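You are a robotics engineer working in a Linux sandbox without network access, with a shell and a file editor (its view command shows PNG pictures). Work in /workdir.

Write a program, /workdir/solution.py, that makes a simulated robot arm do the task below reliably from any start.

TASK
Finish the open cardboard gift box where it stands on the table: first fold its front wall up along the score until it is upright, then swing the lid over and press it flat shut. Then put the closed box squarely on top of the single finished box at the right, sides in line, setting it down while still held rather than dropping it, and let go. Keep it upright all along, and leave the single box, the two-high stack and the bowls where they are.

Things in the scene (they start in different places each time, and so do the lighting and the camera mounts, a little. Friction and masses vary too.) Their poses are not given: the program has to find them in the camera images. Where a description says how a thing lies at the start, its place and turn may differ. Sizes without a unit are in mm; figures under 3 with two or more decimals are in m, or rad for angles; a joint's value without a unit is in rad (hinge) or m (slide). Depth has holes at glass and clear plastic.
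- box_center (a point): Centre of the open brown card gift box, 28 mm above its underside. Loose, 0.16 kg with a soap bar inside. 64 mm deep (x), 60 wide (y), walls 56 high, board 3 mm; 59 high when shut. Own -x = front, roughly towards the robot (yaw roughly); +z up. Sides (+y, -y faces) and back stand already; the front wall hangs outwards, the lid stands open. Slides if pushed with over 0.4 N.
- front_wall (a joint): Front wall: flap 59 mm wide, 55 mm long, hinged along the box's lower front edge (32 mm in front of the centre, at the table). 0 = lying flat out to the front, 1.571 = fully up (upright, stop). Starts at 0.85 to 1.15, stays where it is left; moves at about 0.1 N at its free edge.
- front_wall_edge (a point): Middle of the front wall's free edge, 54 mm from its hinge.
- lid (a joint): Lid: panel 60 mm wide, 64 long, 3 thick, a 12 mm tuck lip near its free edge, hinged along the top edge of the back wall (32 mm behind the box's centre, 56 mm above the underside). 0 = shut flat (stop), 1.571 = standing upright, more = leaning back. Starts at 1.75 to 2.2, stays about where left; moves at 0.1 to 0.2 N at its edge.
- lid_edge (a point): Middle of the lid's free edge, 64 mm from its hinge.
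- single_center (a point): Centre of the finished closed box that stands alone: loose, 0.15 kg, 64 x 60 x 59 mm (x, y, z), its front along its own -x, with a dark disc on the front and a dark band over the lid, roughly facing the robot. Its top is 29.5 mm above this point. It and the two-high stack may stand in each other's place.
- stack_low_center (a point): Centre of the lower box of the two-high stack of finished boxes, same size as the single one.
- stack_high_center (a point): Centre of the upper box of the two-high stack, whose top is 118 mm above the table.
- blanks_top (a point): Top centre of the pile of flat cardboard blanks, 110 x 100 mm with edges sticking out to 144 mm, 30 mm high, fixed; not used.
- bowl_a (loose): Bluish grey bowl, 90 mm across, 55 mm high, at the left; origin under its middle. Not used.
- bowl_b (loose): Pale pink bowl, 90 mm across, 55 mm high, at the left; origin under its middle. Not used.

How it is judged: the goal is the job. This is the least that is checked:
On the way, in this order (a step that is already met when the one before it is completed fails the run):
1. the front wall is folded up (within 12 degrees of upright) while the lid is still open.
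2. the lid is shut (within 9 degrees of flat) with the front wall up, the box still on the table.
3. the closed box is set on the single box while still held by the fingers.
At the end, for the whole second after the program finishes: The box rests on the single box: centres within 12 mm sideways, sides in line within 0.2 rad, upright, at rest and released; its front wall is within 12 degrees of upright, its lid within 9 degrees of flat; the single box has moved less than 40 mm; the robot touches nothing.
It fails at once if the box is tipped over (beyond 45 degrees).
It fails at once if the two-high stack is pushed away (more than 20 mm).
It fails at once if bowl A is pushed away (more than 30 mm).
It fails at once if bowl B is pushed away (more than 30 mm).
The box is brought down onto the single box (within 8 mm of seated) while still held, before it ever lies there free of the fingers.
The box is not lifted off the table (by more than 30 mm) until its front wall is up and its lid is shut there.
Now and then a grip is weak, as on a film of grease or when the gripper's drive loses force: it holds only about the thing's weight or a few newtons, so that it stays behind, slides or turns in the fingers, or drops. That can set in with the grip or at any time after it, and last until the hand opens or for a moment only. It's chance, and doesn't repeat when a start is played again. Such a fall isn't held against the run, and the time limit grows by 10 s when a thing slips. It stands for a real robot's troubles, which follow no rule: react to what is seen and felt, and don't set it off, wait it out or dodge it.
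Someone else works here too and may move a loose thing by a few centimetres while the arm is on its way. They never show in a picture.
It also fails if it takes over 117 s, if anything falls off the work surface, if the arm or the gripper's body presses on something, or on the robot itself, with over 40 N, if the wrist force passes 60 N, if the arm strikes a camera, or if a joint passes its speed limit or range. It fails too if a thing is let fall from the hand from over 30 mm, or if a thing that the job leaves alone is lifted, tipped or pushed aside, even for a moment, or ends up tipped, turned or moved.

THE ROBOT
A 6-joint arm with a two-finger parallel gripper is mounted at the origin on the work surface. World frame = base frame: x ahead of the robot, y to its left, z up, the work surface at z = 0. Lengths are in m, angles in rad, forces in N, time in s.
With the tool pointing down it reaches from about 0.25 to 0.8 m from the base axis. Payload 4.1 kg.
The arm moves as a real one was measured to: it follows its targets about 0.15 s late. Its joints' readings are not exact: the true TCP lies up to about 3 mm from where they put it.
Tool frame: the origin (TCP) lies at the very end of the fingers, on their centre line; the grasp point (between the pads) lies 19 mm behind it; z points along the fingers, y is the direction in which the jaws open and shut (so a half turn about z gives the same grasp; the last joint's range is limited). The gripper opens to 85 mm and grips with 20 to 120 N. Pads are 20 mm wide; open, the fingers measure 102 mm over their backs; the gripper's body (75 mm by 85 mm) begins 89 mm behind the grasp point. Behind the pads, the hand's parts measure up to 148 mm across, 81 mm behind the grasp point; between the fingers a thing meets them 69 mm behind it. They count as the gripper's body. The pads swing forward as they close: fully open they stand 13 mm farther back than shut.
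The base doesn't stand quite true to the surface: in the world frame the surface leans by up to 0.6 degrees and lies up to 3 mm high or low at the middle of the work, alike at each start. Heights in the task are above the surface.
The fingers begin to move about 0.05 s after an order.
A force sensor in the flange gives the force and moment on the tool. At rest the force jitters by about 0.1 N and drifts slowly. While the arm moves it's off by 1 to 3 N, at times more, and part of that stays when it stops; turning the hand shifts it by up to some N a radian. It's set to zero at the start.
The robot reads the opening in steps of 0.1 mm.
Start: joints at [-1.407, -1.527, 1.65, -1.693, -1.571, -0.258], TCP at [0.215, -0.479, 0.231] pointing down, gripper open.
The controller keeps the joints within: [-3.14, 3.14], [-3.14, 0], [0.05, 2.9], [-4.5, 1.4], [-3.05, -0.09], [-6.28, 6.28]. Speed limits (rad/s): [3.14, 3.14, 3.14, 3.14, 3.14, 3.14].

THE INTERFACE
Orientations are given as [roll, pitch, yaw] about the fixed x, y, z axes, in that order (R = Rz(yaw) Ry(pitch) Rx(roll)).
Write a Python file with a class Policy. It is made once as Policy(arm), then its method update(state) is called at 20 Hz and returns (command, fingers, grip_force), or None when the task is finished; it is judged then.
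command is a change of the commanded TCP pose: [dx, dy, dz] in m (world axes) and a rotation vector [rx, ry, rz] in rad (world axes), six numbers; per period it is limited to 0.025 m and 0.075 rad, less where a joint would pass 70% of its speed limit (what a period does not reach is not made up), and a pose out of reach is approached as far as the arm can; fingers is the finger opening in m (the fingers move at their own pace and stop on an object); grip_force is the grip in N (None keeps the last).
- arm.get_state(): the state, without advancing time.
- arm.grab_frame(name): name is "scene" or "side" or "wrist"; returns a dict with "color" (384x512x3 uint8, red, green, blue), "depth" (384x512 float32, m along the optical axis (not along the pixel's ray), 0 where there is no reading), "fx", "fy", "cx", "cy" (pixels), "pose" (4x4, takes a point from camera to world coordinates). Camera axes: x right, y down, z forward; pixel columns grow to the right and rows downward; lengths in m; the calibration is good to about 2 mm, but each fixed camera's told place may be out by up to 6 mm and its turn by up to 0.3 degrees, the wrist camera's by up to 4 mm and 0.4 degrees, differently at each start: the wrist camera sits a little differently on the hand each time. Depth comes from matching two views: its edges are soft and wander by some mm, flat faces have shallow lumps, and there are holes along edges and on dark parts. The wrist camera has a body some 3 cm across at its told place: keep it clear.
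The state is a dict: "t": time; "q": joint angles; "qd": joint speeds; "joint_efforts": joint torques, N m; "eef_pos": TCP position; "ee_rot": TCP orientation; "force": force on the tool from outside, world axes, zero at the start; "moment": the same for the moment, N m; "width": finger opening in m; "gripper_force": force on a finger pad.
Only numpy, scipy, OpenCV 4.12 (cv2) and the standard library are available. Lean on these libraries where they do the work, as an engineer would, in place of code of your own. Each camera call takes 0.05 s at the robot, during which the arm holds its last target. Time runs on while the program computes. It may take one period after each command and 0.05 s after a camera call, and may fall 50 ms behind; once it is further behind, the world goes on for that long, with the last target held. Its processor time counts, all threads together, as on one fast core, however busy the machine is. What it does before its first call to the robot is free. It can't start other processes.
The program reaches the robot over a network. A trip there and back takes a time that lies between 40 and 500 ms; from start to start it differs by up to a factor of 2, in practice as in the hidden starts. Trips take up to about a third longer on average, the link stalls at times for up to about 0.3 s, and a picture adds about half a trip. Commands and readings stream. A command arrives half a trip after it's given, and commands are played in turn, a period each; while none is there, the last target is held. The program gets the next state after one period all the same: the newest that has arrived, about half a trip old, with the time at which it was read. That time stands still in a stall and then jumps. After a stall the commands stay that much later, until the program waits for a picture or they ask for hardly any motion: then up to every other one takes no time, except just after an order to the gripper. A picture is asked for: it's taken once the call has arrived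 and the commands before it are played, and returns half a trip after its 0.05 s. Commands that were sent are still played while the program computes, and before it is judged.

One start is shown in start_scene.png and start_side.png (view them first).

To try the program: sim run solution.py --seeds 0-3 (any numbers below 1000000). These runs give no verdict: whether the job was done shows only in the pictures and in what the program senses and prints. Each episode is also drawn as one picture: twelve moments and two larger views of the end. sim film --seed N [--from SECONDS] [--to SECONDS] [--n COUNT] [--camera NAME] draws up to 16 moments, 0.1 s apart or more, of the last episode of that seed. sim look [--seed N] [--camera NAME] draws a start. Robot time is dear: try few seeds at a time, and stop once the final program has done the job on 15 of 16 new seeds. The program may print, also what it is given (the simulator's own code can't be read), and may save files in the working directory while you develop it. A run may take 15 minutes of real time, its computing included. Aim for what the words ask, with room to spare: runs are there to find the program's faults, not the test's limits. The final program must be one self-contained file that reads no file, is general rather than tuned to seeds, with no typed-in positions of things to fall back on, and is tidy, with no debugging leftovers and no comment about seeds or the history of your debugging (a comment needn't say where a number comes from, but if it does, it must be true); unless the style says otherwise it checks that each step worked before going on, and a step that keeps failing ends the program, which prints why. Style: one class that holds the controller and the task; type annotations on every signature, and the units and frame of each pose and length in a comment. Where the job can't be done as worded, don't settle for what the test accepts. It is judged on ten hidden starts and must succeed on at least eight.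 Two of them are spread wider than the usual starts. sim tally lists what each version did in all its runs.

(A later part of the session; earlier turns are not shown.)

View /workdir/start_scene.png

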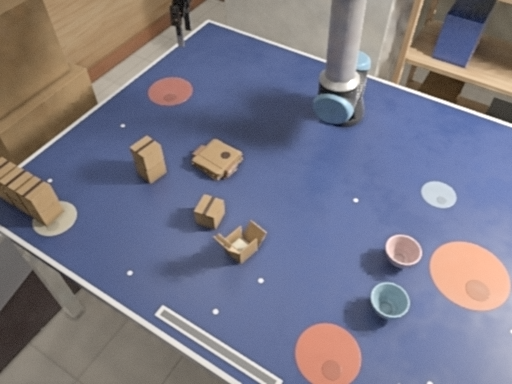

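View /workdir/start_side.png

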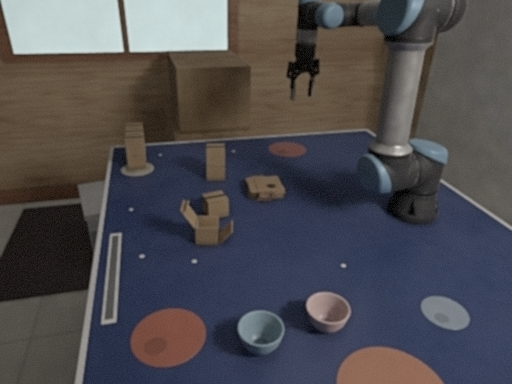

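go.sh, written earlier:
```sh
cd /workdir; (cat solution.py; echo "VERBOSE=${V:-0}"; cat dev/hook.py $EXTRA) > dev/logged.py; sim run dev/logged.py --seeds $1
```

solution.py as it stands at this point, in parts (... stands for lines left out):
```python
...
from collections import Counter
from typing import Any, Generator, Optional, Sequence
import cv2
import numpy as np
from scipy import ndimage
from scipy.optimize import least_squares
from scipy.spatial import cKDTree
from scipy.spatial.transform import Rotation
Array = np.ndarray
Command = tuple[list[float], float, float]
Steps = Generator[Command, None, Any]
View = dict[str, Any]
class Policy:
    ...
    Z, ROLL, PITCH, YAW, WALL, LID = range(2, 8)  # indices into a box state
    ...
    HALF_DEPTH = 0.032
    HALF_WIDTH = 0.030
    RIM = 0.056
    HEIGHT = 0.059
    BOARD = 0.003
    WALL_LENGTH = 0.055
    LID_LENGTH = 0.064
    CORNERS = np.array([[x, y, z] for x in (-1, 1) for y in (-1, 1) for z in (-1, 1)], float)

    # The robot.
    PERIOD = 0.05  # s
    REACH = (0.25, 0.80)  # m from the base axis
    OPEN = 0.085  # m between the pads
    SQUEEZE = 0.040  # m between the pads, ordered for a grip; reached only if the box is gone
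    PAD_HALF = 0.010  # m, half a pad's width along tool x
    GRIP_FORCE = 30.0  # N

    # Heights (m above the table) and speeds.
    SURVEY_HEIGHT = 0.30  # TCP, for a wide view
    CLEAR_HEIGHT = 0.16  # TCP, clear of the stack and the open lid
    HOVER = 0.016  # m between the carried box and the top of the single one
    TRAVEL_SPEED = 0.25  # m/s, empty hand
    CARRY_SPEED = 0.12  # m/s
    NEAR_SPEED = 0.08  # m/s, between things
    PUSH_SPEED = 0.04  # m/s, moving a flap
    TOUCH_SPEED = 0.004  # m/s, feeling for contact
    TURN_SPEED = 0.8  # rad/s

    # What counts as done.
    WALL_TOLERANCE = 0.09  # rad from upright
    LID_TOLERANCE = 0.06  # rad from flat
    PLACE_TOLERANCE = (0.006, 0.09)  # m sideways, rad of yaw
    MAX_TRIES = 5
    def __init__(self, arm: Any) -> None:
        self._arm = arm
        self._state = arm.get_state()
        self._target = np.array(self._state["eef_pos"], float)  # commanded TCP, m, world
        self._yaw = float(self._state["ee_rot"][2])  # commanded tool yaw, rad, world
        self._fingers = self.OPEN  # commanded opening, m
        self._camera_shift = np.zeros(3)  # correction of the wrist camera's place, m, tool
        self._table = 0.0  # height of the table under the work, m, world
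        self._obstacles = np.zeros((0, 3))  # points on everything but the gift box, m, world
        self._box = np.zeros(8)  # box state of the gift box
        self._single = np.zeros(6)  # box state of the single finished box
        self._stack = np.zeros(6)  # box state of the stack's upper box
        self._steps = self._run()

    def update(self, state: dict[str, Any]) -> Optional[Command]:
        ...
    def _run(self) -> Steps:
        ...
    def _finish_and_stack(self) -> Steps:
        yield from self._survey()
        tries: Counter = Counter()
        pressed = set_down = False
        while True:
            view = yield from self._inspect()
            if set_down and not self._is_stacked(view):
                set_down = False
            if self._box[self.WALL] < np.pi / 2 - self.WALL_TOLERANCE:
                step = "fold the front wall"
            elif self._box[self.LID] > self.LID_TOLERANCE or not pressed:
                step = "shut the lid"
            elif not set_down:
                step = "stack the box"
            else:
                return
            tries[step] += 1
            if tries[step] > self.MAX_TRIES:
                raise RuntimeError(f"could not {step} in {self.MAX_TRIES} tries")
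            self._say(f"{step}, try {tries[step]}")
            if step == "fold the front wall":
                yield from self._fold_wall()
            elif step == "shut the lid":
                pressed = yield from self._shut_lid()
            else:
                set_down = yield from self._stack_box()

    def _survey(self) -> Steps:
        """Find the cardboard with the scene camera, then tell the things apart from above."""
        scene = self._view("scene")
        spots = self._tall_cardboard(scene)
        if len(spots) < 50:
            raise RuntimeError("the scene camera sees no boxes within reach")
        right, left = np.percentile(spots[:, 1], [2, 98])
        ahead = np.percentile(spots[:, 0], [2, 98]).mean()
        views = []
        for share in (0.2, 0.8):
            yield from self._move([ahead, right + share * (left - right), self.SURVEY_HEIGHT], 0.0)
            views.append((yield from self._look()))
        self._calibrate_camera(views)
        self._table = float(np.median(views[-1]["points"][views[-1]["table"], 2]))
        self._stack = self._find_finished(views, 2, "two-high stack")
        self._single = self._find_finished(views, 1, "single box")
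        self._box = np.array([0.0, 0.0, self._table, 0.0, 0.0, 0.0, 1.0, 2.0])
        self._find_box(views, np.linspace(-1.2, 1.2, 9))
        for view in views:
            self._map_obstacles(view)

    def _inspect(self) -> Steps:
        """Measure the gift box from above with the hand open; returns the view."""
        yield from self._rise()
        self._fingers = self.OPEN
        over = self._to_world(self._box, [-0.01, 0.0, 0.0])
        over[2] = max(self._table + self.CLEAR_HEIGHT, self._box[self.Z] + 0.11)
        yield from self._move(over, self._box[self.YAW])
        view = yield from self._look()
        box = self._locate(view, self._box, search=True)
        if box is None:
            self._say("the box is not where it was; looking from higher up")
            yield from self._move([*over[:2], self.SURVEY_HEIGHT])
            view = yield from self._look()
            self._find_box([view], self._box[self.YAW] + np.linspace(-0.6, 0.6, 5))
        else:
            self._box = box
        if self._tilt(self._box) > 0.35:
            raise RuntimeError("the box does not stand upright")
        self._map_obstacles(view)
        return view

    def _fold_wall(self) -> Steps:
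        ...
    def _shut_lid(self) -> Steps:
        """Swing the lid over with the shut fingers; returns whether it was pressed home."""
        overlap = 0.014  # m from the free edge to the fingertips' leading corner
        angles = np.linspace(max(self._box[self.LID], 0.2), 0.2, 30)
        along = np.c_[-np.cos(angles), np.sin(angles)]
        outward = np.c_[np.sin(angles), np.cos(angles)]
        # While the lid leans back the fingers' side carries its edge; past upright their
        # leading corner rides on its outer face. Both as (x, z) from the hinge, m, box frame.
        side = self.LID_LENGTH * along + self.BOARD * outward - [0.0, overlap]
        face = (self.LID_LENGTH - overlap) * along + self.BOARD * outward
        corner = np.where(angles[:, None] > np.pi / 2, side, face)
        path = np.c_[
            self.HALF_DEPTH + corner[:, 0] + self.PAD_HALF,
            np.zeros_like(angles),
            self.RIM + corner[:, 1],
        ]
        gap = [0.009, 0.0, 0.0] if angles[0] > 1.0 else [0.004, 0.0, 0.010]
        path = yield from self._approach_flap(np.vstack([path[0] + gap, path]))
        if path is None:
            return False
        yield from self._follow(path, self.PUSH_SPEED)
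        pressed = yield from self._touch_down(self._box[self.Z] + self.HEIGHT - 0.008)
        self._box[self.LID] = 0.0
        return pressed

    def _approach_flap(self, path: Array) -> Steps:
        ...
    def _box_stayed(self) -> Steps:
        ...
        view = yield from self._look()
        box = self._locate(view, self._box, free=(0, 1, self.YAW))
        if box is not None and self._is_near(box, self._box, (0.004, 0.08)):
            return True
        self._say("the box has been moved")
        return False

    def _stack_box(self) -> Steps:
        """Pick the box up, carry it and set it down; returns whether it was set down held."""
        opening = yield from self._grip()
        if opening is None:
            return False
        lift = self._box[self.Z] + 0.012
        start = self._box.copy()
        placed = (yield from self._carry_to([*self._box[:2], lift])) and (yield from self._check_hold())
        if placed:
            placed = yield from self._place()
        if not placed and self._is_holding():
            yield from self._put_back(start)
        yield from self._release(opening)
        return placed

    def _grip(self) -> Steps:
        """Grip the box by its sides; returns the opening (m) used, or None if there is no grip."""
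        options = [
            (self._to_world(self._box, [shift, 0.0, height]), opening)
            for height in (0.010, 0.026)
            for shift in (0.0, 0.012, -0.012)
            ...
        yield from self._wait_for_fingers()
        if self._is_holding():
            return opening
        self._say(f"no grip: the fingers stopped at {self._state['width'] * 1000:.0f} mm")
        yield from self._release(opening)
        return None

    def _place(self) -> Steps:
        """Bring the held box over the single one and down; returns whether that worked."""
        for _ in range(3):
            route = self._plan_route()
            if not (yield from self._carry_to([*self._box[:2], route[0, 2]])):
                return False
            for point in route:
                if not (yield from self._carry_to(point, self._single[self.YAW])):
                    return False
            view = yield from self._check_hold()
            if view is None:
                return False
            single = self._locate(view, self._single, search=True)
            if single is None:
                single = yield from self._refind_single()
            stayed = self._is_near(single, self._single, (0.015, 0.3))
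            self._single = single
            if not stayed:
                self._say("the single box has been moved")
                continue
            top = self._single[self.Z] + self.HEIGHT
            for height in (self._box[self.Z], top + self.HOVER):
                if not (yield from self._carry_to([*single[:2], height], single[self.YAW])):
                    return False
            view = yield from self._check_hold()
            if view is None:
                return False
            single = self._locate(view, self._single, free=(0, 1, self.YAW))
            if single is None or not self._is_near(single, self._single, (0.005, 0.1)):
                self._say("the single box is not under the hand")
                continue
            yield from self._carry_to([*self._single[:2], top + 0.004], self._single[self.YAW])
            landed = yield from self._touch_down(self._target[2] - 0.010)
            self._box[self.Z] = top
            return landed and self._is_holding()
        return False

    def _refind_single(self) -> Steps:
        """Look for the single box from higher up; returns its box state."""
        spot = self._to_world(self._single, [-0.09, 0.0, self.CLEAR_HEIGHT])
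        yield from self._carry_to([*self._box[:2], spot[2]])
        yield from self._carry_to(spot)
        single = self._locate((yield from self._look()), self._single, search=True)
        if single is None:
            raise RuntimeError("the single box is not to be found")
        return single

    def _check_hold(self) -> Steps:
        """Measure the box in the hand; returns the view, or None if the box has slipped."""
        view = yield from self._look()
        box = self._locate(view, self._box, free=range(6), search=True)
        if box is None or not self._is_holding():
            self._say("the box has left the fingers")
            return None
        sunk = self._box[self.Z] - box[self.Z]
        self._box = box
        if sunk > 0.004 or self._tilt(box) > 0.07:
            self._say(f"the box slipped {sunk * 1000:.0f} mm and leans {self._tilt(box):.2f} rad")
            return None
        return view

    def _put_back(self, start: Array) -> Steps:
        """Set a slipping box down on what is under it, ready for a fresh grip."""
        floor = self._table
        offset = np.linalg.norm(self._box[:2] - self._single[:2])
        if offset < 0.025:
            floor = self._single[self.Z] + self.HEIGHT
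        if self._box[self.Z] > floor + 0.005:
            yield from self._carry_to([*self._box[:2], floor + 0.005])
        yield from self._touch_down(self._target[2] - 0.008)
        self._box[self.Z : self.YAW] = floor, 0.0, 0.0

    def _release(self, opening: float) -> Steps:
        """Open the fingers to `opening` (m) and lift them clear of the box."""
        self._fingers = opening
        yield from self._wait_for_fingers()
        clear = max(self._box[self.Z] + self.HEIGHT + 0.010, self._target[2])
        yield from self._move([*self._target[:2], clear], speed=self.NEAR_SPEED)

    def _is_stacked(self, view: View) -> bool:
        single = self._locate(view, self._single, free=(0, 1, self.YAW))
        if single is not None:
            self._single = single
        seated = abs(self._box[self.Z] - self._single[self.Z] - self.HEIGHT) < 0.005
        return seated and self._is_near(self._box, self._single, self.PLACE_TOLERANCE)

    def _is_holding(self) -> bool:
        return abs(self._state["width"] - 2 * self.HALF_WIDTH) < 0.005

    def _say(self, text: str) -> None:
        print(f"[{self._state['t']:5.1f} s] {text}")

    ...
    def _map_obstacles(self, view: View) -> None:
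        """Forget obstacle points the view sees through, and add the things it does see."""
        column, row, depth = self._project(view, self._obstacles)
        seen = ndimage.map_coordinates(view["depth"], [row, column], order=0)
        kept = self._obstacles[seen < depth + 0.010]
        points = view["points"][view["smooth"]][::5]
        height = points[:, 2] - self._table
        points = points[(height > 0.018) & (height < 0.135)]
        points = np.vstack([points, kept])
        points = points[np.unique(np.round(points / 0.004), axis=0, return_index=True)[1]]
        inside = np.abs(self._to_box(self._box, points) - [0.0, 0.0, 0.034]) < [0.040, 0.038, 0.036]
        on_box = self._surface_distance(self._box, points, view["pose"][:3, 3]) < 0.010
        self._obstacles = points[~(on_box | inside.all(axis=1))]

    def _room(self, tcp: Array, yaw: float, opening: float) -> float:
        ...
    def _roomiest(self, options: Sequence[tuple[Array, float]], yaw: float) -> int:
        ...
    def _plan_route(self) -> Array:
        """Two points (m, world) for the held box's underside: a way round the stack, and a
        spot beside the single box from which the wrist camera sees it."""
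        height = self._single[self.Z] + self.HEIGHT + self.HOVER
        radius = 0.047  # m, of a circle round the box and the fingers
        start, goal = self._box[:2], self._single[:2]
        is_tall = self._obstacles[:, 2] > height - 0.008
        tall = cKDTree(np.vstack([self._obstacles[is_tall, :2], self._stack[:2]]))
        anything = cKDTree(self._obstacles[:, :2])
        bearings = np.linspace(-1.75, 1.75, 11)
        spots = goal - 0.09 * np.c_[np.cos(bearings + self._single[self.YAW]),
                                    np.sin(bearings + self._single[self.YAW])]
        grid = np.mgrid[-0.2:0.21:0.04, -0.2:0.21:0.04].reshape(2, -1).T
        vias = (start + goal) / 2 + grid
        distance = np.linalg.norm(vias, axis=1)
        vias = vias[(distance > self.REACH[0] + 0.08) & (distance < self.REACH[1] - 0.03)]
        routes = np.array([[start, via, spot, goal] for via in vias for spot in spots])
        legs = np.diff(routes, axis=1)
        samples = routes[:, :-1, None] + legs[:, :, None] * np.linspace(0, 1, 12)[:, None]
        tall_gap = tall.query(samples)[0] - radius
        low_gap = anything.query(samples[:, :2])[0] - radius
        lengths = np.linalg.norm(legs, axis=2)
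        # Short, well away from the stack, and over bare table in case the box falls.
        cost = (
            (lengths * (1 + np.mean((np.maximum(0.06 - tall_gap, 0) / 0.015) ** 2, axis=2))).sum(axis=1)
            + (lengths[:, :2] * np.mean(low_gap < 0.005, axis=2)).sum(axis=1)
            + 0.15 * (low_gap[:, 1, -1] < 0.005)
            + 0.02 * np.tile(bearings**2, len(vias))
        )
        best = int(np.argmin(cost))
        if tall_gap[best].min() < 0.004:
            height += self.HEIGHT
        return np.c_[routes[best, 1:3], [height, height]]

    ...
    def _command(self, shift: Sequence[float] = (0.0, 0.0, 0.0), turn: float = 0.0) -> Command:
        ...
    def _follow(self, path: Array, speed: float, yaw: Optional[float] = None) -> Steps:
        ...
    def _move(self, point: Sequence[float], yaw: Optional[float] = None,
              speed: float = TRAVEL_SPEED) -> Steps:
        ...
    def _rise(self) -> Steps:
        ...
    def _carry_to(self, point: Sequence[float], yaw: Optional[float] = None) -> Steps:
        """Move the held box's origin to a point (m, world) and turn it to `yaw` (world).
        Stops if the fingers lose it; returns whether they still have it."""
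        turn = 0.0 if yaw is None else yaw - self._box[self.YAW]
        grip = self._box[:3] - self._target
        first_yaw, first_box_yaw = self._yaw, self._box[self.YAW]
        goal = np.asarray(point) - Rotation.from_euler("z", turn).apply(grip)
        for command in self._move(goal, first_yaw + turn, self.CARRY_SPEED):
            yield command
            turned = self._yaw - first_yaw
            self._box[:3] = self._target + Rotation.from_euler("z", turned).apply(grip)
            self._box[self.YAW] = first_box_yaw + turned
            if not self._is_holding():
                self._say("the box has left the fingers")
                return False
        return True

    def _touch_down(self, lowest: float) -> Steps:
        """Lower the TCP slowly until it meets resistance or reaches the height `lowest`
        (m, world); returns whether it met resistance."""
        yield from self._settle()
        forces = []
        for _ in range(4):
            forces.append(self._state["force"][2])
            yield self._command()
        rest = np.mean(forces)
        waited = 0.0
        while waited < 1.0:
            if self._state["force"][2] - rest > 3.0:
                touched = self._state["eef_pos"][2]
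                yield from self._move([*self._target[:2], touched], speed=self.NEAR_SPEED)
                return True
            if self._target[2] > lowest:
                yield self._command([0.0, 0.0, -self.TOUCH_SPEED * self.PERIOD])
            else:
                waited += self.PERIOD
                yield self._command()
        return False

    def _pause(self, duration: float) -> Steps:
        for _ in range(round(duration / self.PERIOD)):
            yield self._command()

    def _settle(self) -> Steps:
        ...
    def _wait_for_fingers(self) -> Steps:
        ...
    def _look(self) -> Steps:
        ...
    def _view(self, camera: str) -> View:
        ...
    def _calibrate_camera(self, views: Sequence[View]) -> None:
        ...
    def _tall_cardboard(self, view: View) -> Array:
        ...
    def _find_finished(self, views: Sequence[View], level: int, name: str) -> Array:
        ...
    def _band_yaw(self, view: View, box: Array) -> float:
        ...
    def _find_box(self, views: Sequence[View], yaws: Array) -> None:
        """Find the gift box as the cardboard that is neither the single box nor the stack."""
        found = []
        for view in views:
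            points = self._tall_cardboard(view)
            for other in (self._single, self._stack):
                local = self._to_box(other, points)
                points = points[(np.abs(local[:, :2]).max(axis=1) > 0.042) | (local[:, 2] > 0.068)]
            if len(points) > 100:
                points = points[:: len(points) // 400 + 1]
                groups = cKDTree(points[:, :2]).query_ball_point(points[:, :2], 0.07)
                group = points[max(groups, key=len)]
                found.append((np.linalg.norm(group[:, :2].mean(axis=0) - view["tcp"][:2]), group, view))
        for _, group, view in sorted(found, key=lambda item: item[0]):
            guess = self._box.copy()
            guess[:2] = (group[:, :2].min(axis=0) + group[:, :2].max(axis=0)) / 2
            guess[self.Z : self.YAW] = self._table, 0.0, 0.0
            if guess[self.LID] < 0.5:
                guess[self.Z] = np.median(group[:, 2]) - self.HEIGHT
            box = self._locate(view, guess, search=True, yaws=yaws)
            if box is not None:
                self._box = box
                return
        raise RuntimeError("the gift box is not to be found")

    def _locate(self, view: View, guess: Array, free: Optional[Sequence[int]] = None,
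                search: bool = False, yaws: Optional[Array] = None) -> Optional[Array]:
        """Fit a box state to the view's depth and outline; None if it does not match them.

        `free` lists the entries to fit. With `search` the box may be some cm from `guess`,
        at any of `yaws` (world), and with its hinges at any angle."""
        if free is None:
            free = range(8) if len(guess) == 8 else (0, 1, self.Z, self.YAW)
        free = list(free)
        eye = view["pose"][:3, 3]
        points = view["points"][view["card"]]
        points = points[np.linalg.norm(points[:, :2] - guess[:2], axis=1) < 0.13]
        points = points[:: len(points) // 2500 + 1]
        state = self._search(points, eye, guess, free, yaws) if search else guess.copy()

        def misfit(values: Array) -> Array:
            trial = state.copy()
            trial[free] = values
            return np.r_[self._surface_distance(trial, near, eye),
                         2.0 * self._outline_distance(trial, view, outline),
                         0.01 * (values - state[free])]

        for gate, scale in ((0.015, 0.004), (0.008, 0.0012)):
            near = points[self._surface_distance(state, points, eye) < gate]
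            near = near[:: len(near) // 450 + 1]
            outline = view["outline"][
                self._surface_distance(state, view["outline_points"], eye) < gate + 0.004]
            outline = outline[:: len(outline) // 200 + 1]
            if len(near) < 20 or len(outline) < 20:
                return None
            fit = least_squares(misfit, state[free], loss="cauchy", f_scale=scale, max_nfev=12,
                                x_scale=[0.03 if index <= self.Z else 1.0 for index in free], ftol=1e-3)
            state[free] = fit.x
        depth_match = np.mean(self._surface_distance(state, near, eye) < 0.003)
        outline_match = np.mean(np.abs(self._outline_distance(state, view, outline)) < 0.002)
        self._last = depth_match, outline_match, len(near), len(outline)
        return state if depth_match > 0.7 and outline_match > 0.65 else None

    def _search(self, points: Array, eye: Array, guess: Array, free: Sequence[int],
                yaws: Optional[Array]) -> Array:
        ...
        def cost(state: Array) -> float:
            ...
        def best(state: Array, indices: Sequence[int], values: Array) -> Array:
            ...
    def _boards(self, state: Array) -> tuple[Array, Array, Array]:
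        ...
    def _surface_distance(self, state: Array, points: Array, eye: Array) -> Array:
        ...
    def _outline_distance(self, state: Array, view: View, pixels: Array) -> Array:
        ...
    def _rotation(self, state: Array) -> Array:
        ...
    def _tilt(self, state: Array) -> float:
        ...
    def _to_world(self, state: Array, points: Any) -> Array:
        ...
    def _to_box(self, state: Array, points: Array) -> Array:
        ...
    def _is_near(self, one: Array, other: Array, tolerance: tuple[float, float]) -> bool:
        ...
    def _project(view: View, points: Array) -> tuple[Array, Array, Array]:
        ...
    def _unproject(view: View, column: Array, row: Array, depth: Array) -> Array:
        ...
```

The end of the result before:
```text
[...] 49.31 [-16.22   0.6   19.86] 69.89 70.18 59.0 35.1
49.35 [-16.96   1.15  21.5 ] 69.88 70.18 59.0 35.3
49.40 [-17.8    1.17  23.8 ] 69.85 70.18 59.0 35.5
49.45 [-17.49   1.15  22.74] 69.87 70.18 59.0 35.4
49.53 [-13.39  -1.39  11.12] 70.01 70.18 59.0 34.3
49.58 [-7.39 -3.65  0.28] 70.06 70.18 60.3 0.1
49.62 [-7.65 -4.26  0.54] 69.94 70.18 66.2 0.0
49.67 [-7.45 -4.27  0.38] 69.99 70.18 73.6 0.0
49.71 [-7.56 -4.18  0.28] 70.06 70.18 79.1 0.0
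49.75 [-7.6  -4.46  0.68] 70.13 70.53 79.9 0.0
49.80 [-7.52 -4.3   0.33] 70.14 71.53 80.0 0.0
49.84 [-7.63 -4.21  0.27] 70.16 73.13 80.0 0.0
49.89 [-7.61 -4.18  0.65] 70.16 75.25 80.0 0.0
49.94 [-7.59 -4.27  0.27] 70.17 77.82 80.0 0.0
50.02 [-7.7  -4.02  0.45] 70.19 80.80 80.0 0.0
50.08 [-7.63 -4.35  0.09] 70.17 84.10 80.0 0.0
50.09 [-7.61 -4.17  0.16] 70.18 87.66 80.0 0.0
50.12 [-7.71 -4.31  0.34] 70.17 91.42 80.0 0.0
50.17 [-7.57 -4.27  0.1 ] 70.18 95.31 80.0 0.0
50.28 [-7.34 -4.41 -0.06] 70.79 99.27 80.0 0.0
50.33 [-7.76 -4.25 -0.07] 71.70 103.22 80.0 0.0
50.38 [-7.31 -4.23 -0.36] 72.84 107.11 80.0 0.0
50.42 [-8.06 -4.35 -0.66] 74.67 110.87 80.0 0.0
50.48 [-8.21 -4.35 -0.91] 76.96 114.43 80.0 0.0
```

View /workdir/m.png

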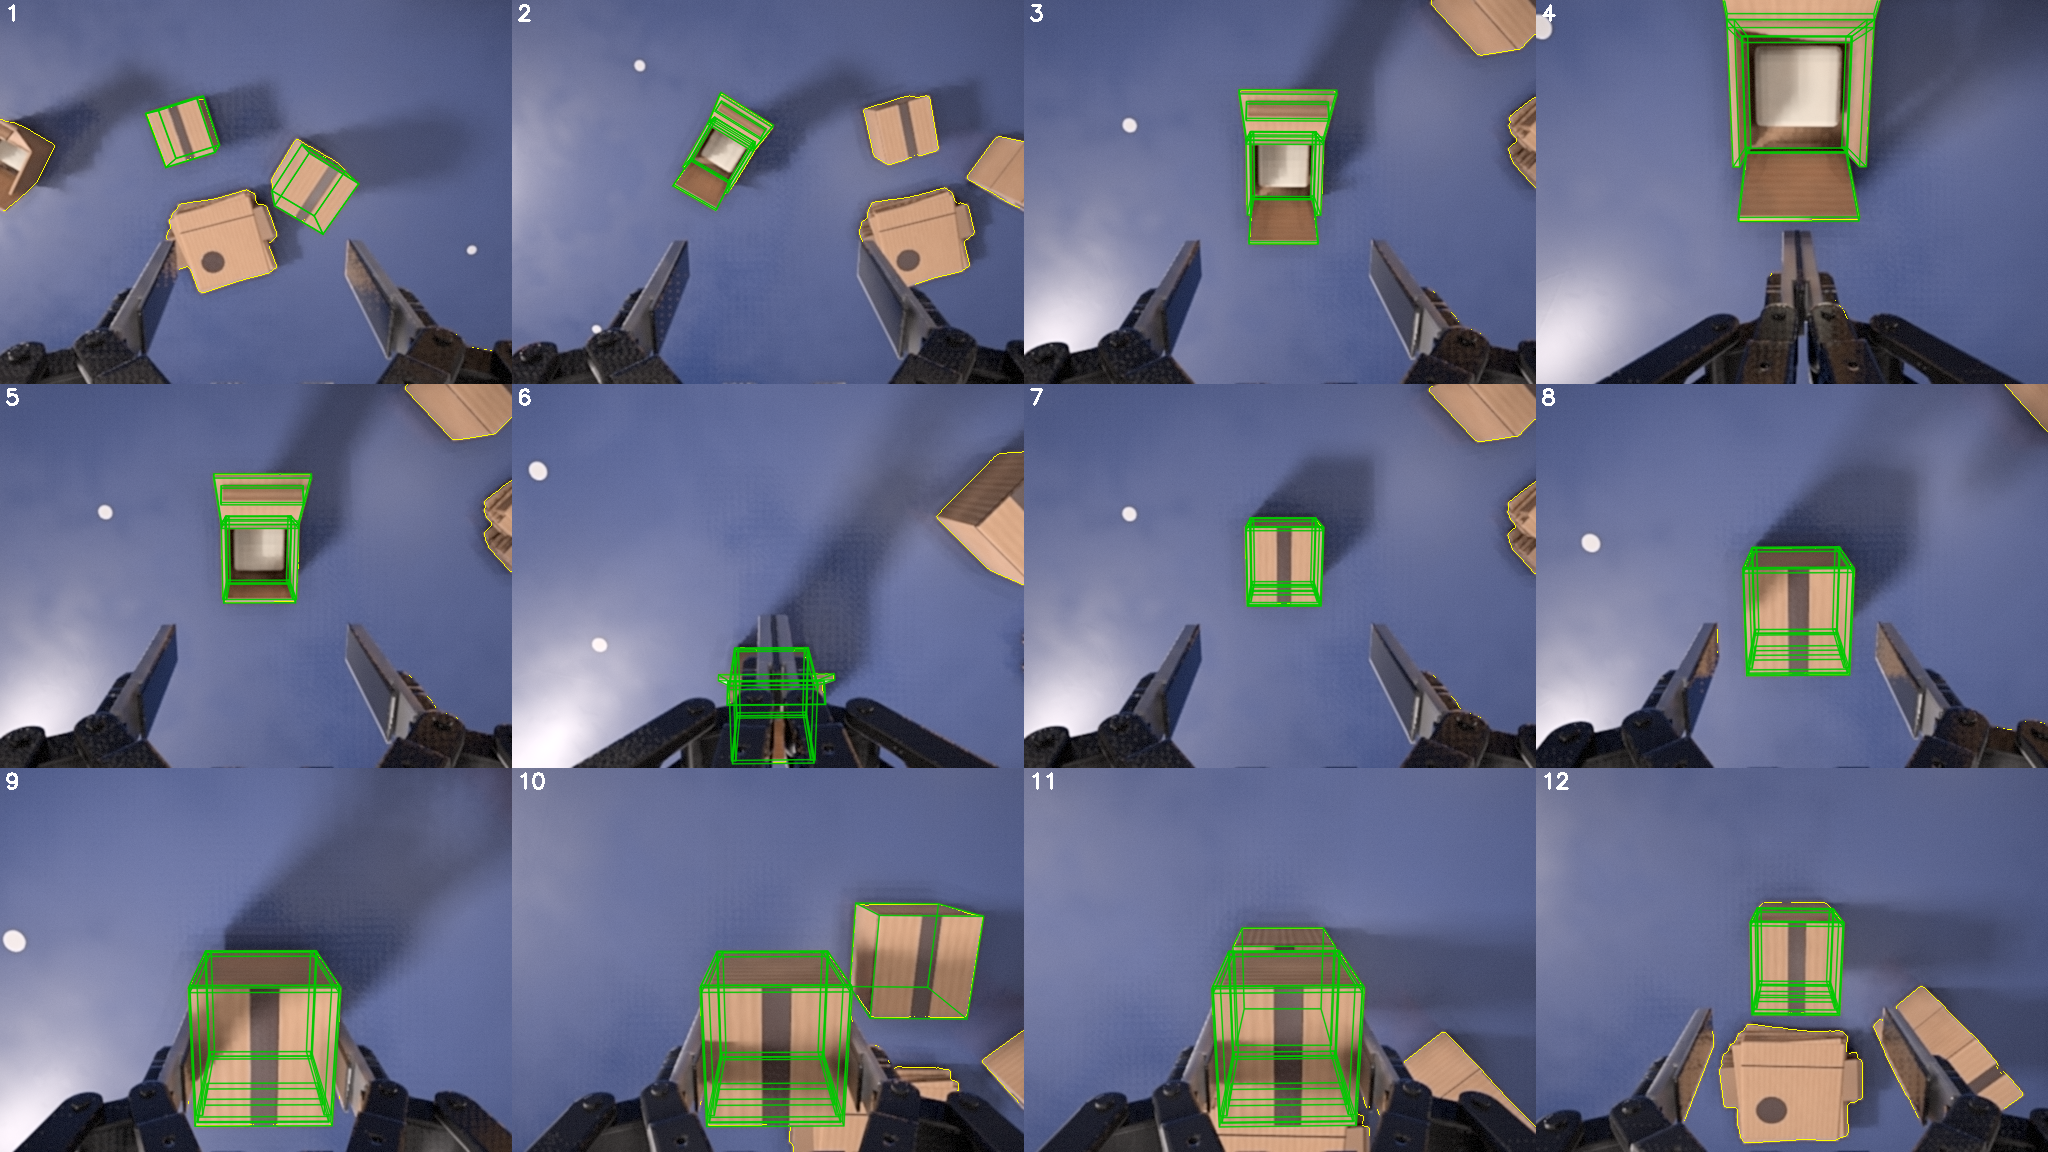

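```bash
cd /workdir; python3 - <<'E'
import re
s=open('solution.py').read()
def rep(a,b):
    global s
    assert s.count(a)==1,(s.count(a),a)
    s=s.replace(a,b)
def method(name,new):
    global s
    m=re.search(r'    def %s\(.*?(?=\n    def |\n    # ----|\n    @)'%name,s,re.S)
    s=s[:m.start()]+new.strip('\n')+'\n'+s[m.end():] if new else s[:m.start()]+s[m.end()+1:]
rep("HOVER = 0.016","HOVER = 0.024")
rep("    TOUCH_SPEED = 0.004  # m/s, feeling for contact\n","    TOUCH_SPEED = 0.004  # m/s, feeling for contact\n")
rep("    GRIP_FORCE = 30.0  # N\n","    GRIP_FORCE = 30.0  # N\n    LOAD_RADIUS = 0.047  # m, of a circle round the held box and the fingers\n")
rep("self._stack = np.zeros(6)  # box state of the stack's upper box","self._stack = np.zeros(2)  # (x, y) of the two-high stack, m, world")
rep('''        self._stack = self._find_finished(views, 2, "two-high stack")
        self._single = self._find_finished(views, 1, "single box")
''','''        stack_tops = self._flat_tops(views, 2 * self.HEIGHT)
        if not stack_tops:
            raise RuntimeError("the two-high stack is not to be found")
        self._stack = stack_tops[0][0]
        self._find_single(views)
''')
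rep('''        over = self._to_world(self._box, [-0.01, 0.0, 0.0])
''','''        # A shut box is seen from farther behind, where a box under it shows too.
        over = self._to_world(self._box, [0.025 if self._box[self.LID] < 0.5 else -0.01, 0.0, 0.0])
''')
rep("np.linspace(max(self._box[self.LID], 0.2), 0.2, 30)","np.linspace(max(self._box[self.LID], 0.12), 0.12, 30)")
method('_stack_box','''
    def _stack_box(self) -> Steps:
        """Pick the box up, carry it and set it down; returns whether it was set down held."""
        opening = yield from self._grip()
        if opening is None:
            return False
        placed = (
            (yield from self._carry_to(self._box[:3] + [0.0, 0.0, 0.012]))
            and (yield from self._check_hold()) is not None
            and (yield from self._place())
        )
        if not placed and self._is_holding():
            yield from self._put_back()
        yield from self._release(opening)
        return placed
''')
method('_place','''
    def _place(self) -> Steps:
        """Bring the held box over the single one and down; returns whether that worked."""
        sighted = self._is_over_single()
        for _ in range(4):
            if not sighted:
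                view = yield from self._carry_and_check(self._plan_route())
                if view is None:
                    return False
                sighted = yield from self._sight_single(view)
                if not sighted:
                    continue
            top = self._single[self.Z] + self.HEIGHT
            above = [*self._single[:2], top + self.HOVER]
            view = yield from self._carry_and_check([[*above[:2], max(above[2], self._box[self.Z])], above])
            if view is None:
                return False
            single = self._locate(view, self._single, free=(0, 1, self.YAW))
            sighted = single is not None and self._is_near(single, self._single, (0.005, 0.1))
            if sighted:
                yield from self._carry_to([*self._single[:2], top + 0.003], self._single[self.YAW])
                landed = yield from self._touch_down(self._target[2] - 0.008)
                self._box[self.Z] = top
                if not landed:
                    self._say("the box was not felt to land")
                return landed and self._is_holding()
            self._say("the single box is not under the hand")
        return False

    def _carry_and_check(self, route: Sequence[Sequence[float]]) -> Steps:
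        """Lift the held box to the route's height, take its origin through the route's points
        (m, world), turned like the single box, and check the hold. Returns the view or None."""
        if not (yield from self._carry_to([*self._box[:2], route[0][2]])):
            return None
        for point in route:
            if not (yield from self._carry_to(point, self._single[self.YAW])):
                return None
        return (yield from self._check_hold())

    def _sight_single(self, view: View) -> Steps:
        """Measure the single box from beside it, or failing that from higher up; returns
        whether it stands about where it was expected."""
        single = self._locate(view, self._single, search=True)
        if single is None:
            spot = self._to_world(self._single, [-0.09, 0.0, self.CLEAR_HEIGHT])
            view = yield from self._carry_and_check([spot])
            single = None if view is None else self._locate(view, self._single, search=True)
        if single is None or np.linalg.norm(single[:2] - self._stack) < 2 * self.HALF_WIDTH:
            self._say("the single box is not in sight")
            return False
        stayed = self._is_near(single, self._single, (0.015, 0.3))
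        if not stayed:
            self._say("the single box has been moved")
        self._single = single
        return stayed
''')
method('_refind_single','')
method('_check_hold','''
    def _check_hold(self) -> Steps:
        """Measure the box in the hand; returns the view, or None if the box has slipped."""
        view = yield from self._look()
        if not self._is_holding():
            self._note_loss()
            return None
        expected = self._box
        for sunk in (0.0, 0.012, 0.024, 0.036):
            guess = expected.copy()
            guess[self.Z] -= sunk
            box = self._locate(view, guess, free=range(6))
            if box is not None:
                break
        else:
            self._say("the box does not sit in the hand as it was gripped")
            self._box[self.Z] -= 0.040  # as low as it can hang
            return None
        self._box = box
        sunk = expected[self.Z] - box[self.Z]
        if sunk > 0.004 or self._tilt(box) > 0.07:
            self._say(f"the box slipped {sunk * 1000:.0f} mm and leans {self._tilt(box):.2f} rad")
            return None
        return view

    def _note_loss(self) -> None:
        """Expect the box on the table, under where the hand last reported itself."""
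        self._say("the box has left the fingers")
        self._box[:2] = self._state["eef_pos"][:2]
        self._box[self.Z : self.YAW] = self._table, 0.0, 0.0
''')
method('_put_back','''
    def _put_back(self) -> Steps:
        """Set the held box down for a fresh grip: on the single box if it is over that,
        else on the nearest patch of bare table."""
        low_corner = self.HALF_DEPTH * np.sin(self._tilt(self._box))  # m under the box's origin
        spot, floor = self._box[:2].copy(), self._table
        if self._is_over_single():
            floor = self._single[self.Z] + self.HEIGHT
        elif self._box[self.Z] > floor + 0.020:
            offsets = np.mgrid[-0.15:0.151:0.01, -0.15:0.151:0.01].reshape(2, -1).T
            gaps = cKDTree(self._obstacles[:, :2]).query(spot + offsets)[0] - self.LOAD_RADIUS
            spot += offsets[np.argmin(np.linalg.norm(offsets, axis=1) + 10 * np.maximum(0.012 - gaps, 0))]
        for height in (self._box[self.Z], min(self._box[self.Z], floor + low_corner + 0.003)):
            if not (yield from self._carry_to([*spot, height])):
                return
        yield from self._touch_down(self._target[2] - 0.006)
        self._box[self.Z : self.YAW] = floor, 0.0, 0.0
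''')
rep('''    def _is_holding(self)''','''    def _is_over_single(self) -> bool:
        return bool(np.linalg.norm(self._box[:2] - self._single[:2]) < 0.02)

    def _is_holding(self)''')
rep('''        self._obstacles = points[~(on_box | inside.all(axis=1))]
''','''        under = points[:, 2] < self._box[self.Z] + 0.004
        self._obstacles = points[under | ~(on_box | inside.all(axis=1))]
''')
rep("        radius = 0.047  # m, of a circle round the box and the fingers\n","")
s=s.replace("[0] - radius","[0] - self.LOAD_RADIUS").replace("self._stack[:2]","self._stack")
rep('''                self._say("the box has left the fingers")
                return False
        return True''','''                self._note_loss()
                return False
        return True''')
method('_touch_down','''
    def _touch_down(self, lowest: float) -> Steps:
        """Lower the TCP slowly until it meets resistance or reaches the height `lowest`
        (m, world); returns whether it met resistance."""
        lead = 0.0012  # m the target may run ahead of the late readings; this bounds the force
        yield from self._settle()
        forces = []
        for _ in range(4):
            forces.append(self._state["force"][2])
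            yield self._command()
        rest = np.mean(forces)
        for _ in range(round(12.0 / self.PERIOD)):
            height = self._state["eef_pos"][2]
            if self._state["force"][2] - rest > 3.0:
                yield from self._move([*self._target[:2], height], speed=self.NEAR_SPEED)
                return True
            if height < lowest:
                break
            step = np.clip(self._target[2] - (height - lead), 0.0, self.TOUCH_SPEED * self.PERIOD)
            yield self._command([0.0, 0.0, -step])
        return False
''')
method('_find_finished','''
    def _flat_tops(self, views: Sequence[View], height: float) -> list[tuple[Array, View]]:
        """Middles ((x, y), m, world) of box tops at a height (m) above the table, each with
        the view that shows it, the most squarely seen first."""
        cell = 0.003  # m
        found = []
        for view in views:
            points = view["points"][view["smooth"]]
            points = points[(np.abs(points[:, 2] - self._table - height) < 0.008)
                            & (np.linalg.norm(points[:, :2], axis=1) < self.REACH[1])]
            # Seen from above, rims and flaps do not survive an opening by a 33 mm square.
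            plan = np.zeros((int(2 * self.REACH[1] / cell) + 1,) * 2, np.uint8)
            plan[tuple(((points[:, :2] + self.REACH[1]) / cell).astype(int).T)] = 1
            plan = cv2.morphologyEx(plan, cv2.MORPH_CLOSE, np.ones((3, 3), np.uint8))
            plan = cv2.morphologyEx(plan, cv2.MORPH_OPEN, np.ones((11, 11), np.uint8))
            middles = cv2.connectedComponentsWithStats(plan)[3][1:, ::-1]
            found += [((middle + 0.5) * cell - self.REACH[1], view) for middle in middles]
        return sorted(found, key=lambda top: np.linalg.norm(top[0] - top[1]["tcp"][:2]))

    def _find_single(self, views: Sequence[View]) -> None:
        for middle, view in self._flat_tops(views, self.HEIGHT):
            guess = np.array([*middle, self._table, 0.0, 0.0, 0.0])
            box = self._locate(view, guess, search=True, yaws=np.linspace(-0.6, 0.6, 5))
            if box is not None:
                box[self.YAW] = self._band_yaw(view, box)
                box = self._locate(view, box)
            if box is not None:
                self._single = box
                return
        raise RuntimeError("the single box is not to be found")
''')
rep('''            for other in (self._single, self._stack):
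                local = self._to_box(other, points)
                points = points[(np.abs(local[:, :2]).max(axis=1) > 0.042) | (local[:, 2] > 0.068)]
''','''            points = points[np.linalg.norm(points[:, :2] - self._stack, axis=1) > 0.055]
            local = self._to_box(self._single, points)
            points = points[(np.abs(local[:, :2]).max(axis=1) > 0.042) | (local[:, 2] > 0.068)]
''')
rep('''        outline_match = np.mean(np.abs(self._outline_distance(state, view, outline)) < 0.002)
        self._last = depth_match, outline_match, len(near), len(outline)
        return state if depth_match > 0.7 and outline_match > 0.65 else None
''','''        # Edges outside the outline may be a neighbour's; edges inside it contradict the fit.
        outside = self._outline_distance(state, view, outline)
        outline_match, contradiction = np.mean(np.abs(outside) < 0.002), np.mean(outside < -0.002)
        self._last = depth_match, outline_match, contradiction, len(near), len(outline)
        return state if depth_match > 0.7 and outline_match > 0.55 and contradiction < 0.15 else None
''')
open('solution.py','w').write(s)
E
V=1 bash dev/go.sh 10,11,23,25
```

```text
seed 10: ran (48.96 s, 0.81 s of it while the program computed)
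  peaks (forces smoothed over 0.04 s; joint_speed as a share of its limit): {'wrist_N': 12.03, 'joint_speed': 0.34}
  printed:
       shift [1.9912 2.4403 0.    ]
       t5.5 v1 [ 0.5797 -0.3702 -0.0041  0.      0.      0.3143] [  1.   1.   0. 366. 184.]
       t5.5 v1 [ 0.5797 -0.3702 -0.0041  0.      0.      0.3143] [  1.   1.   0. 366. 184.]
       t5.5 v2 [ 0.5217 -0.0489 -0.0022  0.0217 -0.0103 -0.7047  0.9896  1.8108] [  1.     0.96   0.04 411.   164.  ]
       t8.1 v3 [ 0.5224 -0.0488 -0.0021  0.0017 -0.0168 -0.7019  1.0192  1.8554] [  0.99   1.     0.   376.   136.  ]
    [  8.1 s] fold the front wall, try 1
       room 0 166.1
       t11.9 v4 [ 0.5233 -0.049  -0.0021  0.0017 -0.0168 -0.6988  1.0192  1.8554] [  0.99   1.     0.   392.   196.  ]
       t16.6 v5 [ 0.5237 -0.0489 -0.0022  0.0122 -0.0235 -0.7037  1.5952  1.8694] [  0.99   1.     0.   422.   176.  ]
    [ 16.6 s] shut the lid, try 1
       room 0 24.5
       t19.5 v6 [ 0.5234 -0.0497 -0.0022  0.0122 -0.0235 -0.7022  1.5952  1.8694] [  1.   1.   0. 368. 177.]
       touch True down 4.5 above lowest 9.3 F 5.6
       t27.4 v7 [ 0.5235 -0.0501 -0.0033  0.0089 -0.0127 -0.7     1.5978  0.0116] [  1.   1.   0. 447. 150.]
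    [ 27.4 s] stack the box, try 1
       room 0 65.4
       t29.9 v8 [ 0.5237 -0.0496 -0.0033  0.0089 -0.0127 -0.7032  1.5978  0.0116] [  1.   1.   0. 433. 141.]
       t33.6 v9 [ 0.5235 -0.05    0.0087  0.0042 -0.0094 -0.6978  1.5978  0.0116] [  1.   1.   0. 394. 137.]
       t39.1 v10 [ 0.5125 -0.3094  0.0788  0.0074 -0.0061  0.3184  1.5978  0.0116] [  0.99   0.96   0.   399.   151.  ]
       t39.1 v10 [ 0.5804 -0.3699 -0.0038  0.      0.      0.313 ] [  1.   1.   0. 393. 199.]
       t41.3 v11 [ 0.5809 -0.3699  0.0791  0.0096 -0.0116  0.3056  1.5978  0.0116] [  0.99   1.     0.   381.   137.  ]
       t41.3 v11 [ 0.5797 -0.3703 -0.0038  0.      0.      0.3237] [  1.   1.   0. 103.  84.]
       touch True down 2.9 above lowest 5.1 F 5.1
       t47.4 v12 [ 0.5797 -0.3704  0.0556  0.0035 -0.0055  0.3146  1.6017  0.0039] [  0.99   0.97   0.   378.   150.  ]
       t47.4 v12 [ 0.5793 -0.3702 -0.0038  0.      0.      0.3121] [  0.88   1.     0.   178.    80.  ]
    [ 47.4 s] done: the closed box stands on the single box
       end /workdir/dev/rec_639_138.pkl box [ 0.5797 -0.3704  0.0556  0.0035 -0.0055  0.3146  1.6017  0.0039] single [ 0.5793 -0.3702 -0.0038  0.      0.      0.3121]
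seed 11: ran (9.39 s)
  peaks (forces smoothed over 0.04 s; joint_speed as a share of its limit): {'wrist_N': 1.65, 'joint_speed': 0.65}
  printed:
    [  7.7 s] giving up: the arm stays 58 mm short of its target
       end /workdir/dev/rec_000_000.pkl box [0. 0. 0. 0. 0. 0. 0. 0.] single [0. 0. 0. 0. 0. 0.]
seed 23: ran (6.67 s)
  peaks (forces smoothed over 0.04 s; joint_speed as a share of its limit): {'wrist_N': 0.82, 'joint_speed': 0.69}
  printed:
    [  5.1 s] giving up: the arm stays 11 mm short of its target
       end /workdir/dev/rec_000_000.pkl box [0. 0. 0. 0. 0. 0. 0. 0.] single [0. 0. 0. 0. 0. 0.]
seed 25: ran (8.72 s)
  peaks (forces smoothed over 0.04 s; joint_speed as a share of its limit): {'wrist_N': 1.08, 'joint_speed': 0.64}
  printed:
    [  7.1 s] giving up: the arm stays 75 mm short of its target
       end /workdir/dev/rec_000_000.pkl box [0. 0. 0. 0. 0. 0. 0. 0.] single [0. 0. 0. 0. 0. 0.]
seed 10 drawn, picture: /workdir/pics/film_6_10.png
seed 11 drawn, picture: /workdir/pics/film_6_11.png
seed 23 drawn, picture: /workdir/pics/film_6_23.png
seed 25 drawn, picture: /workdir/pics/film_6_25.png
4 run
```

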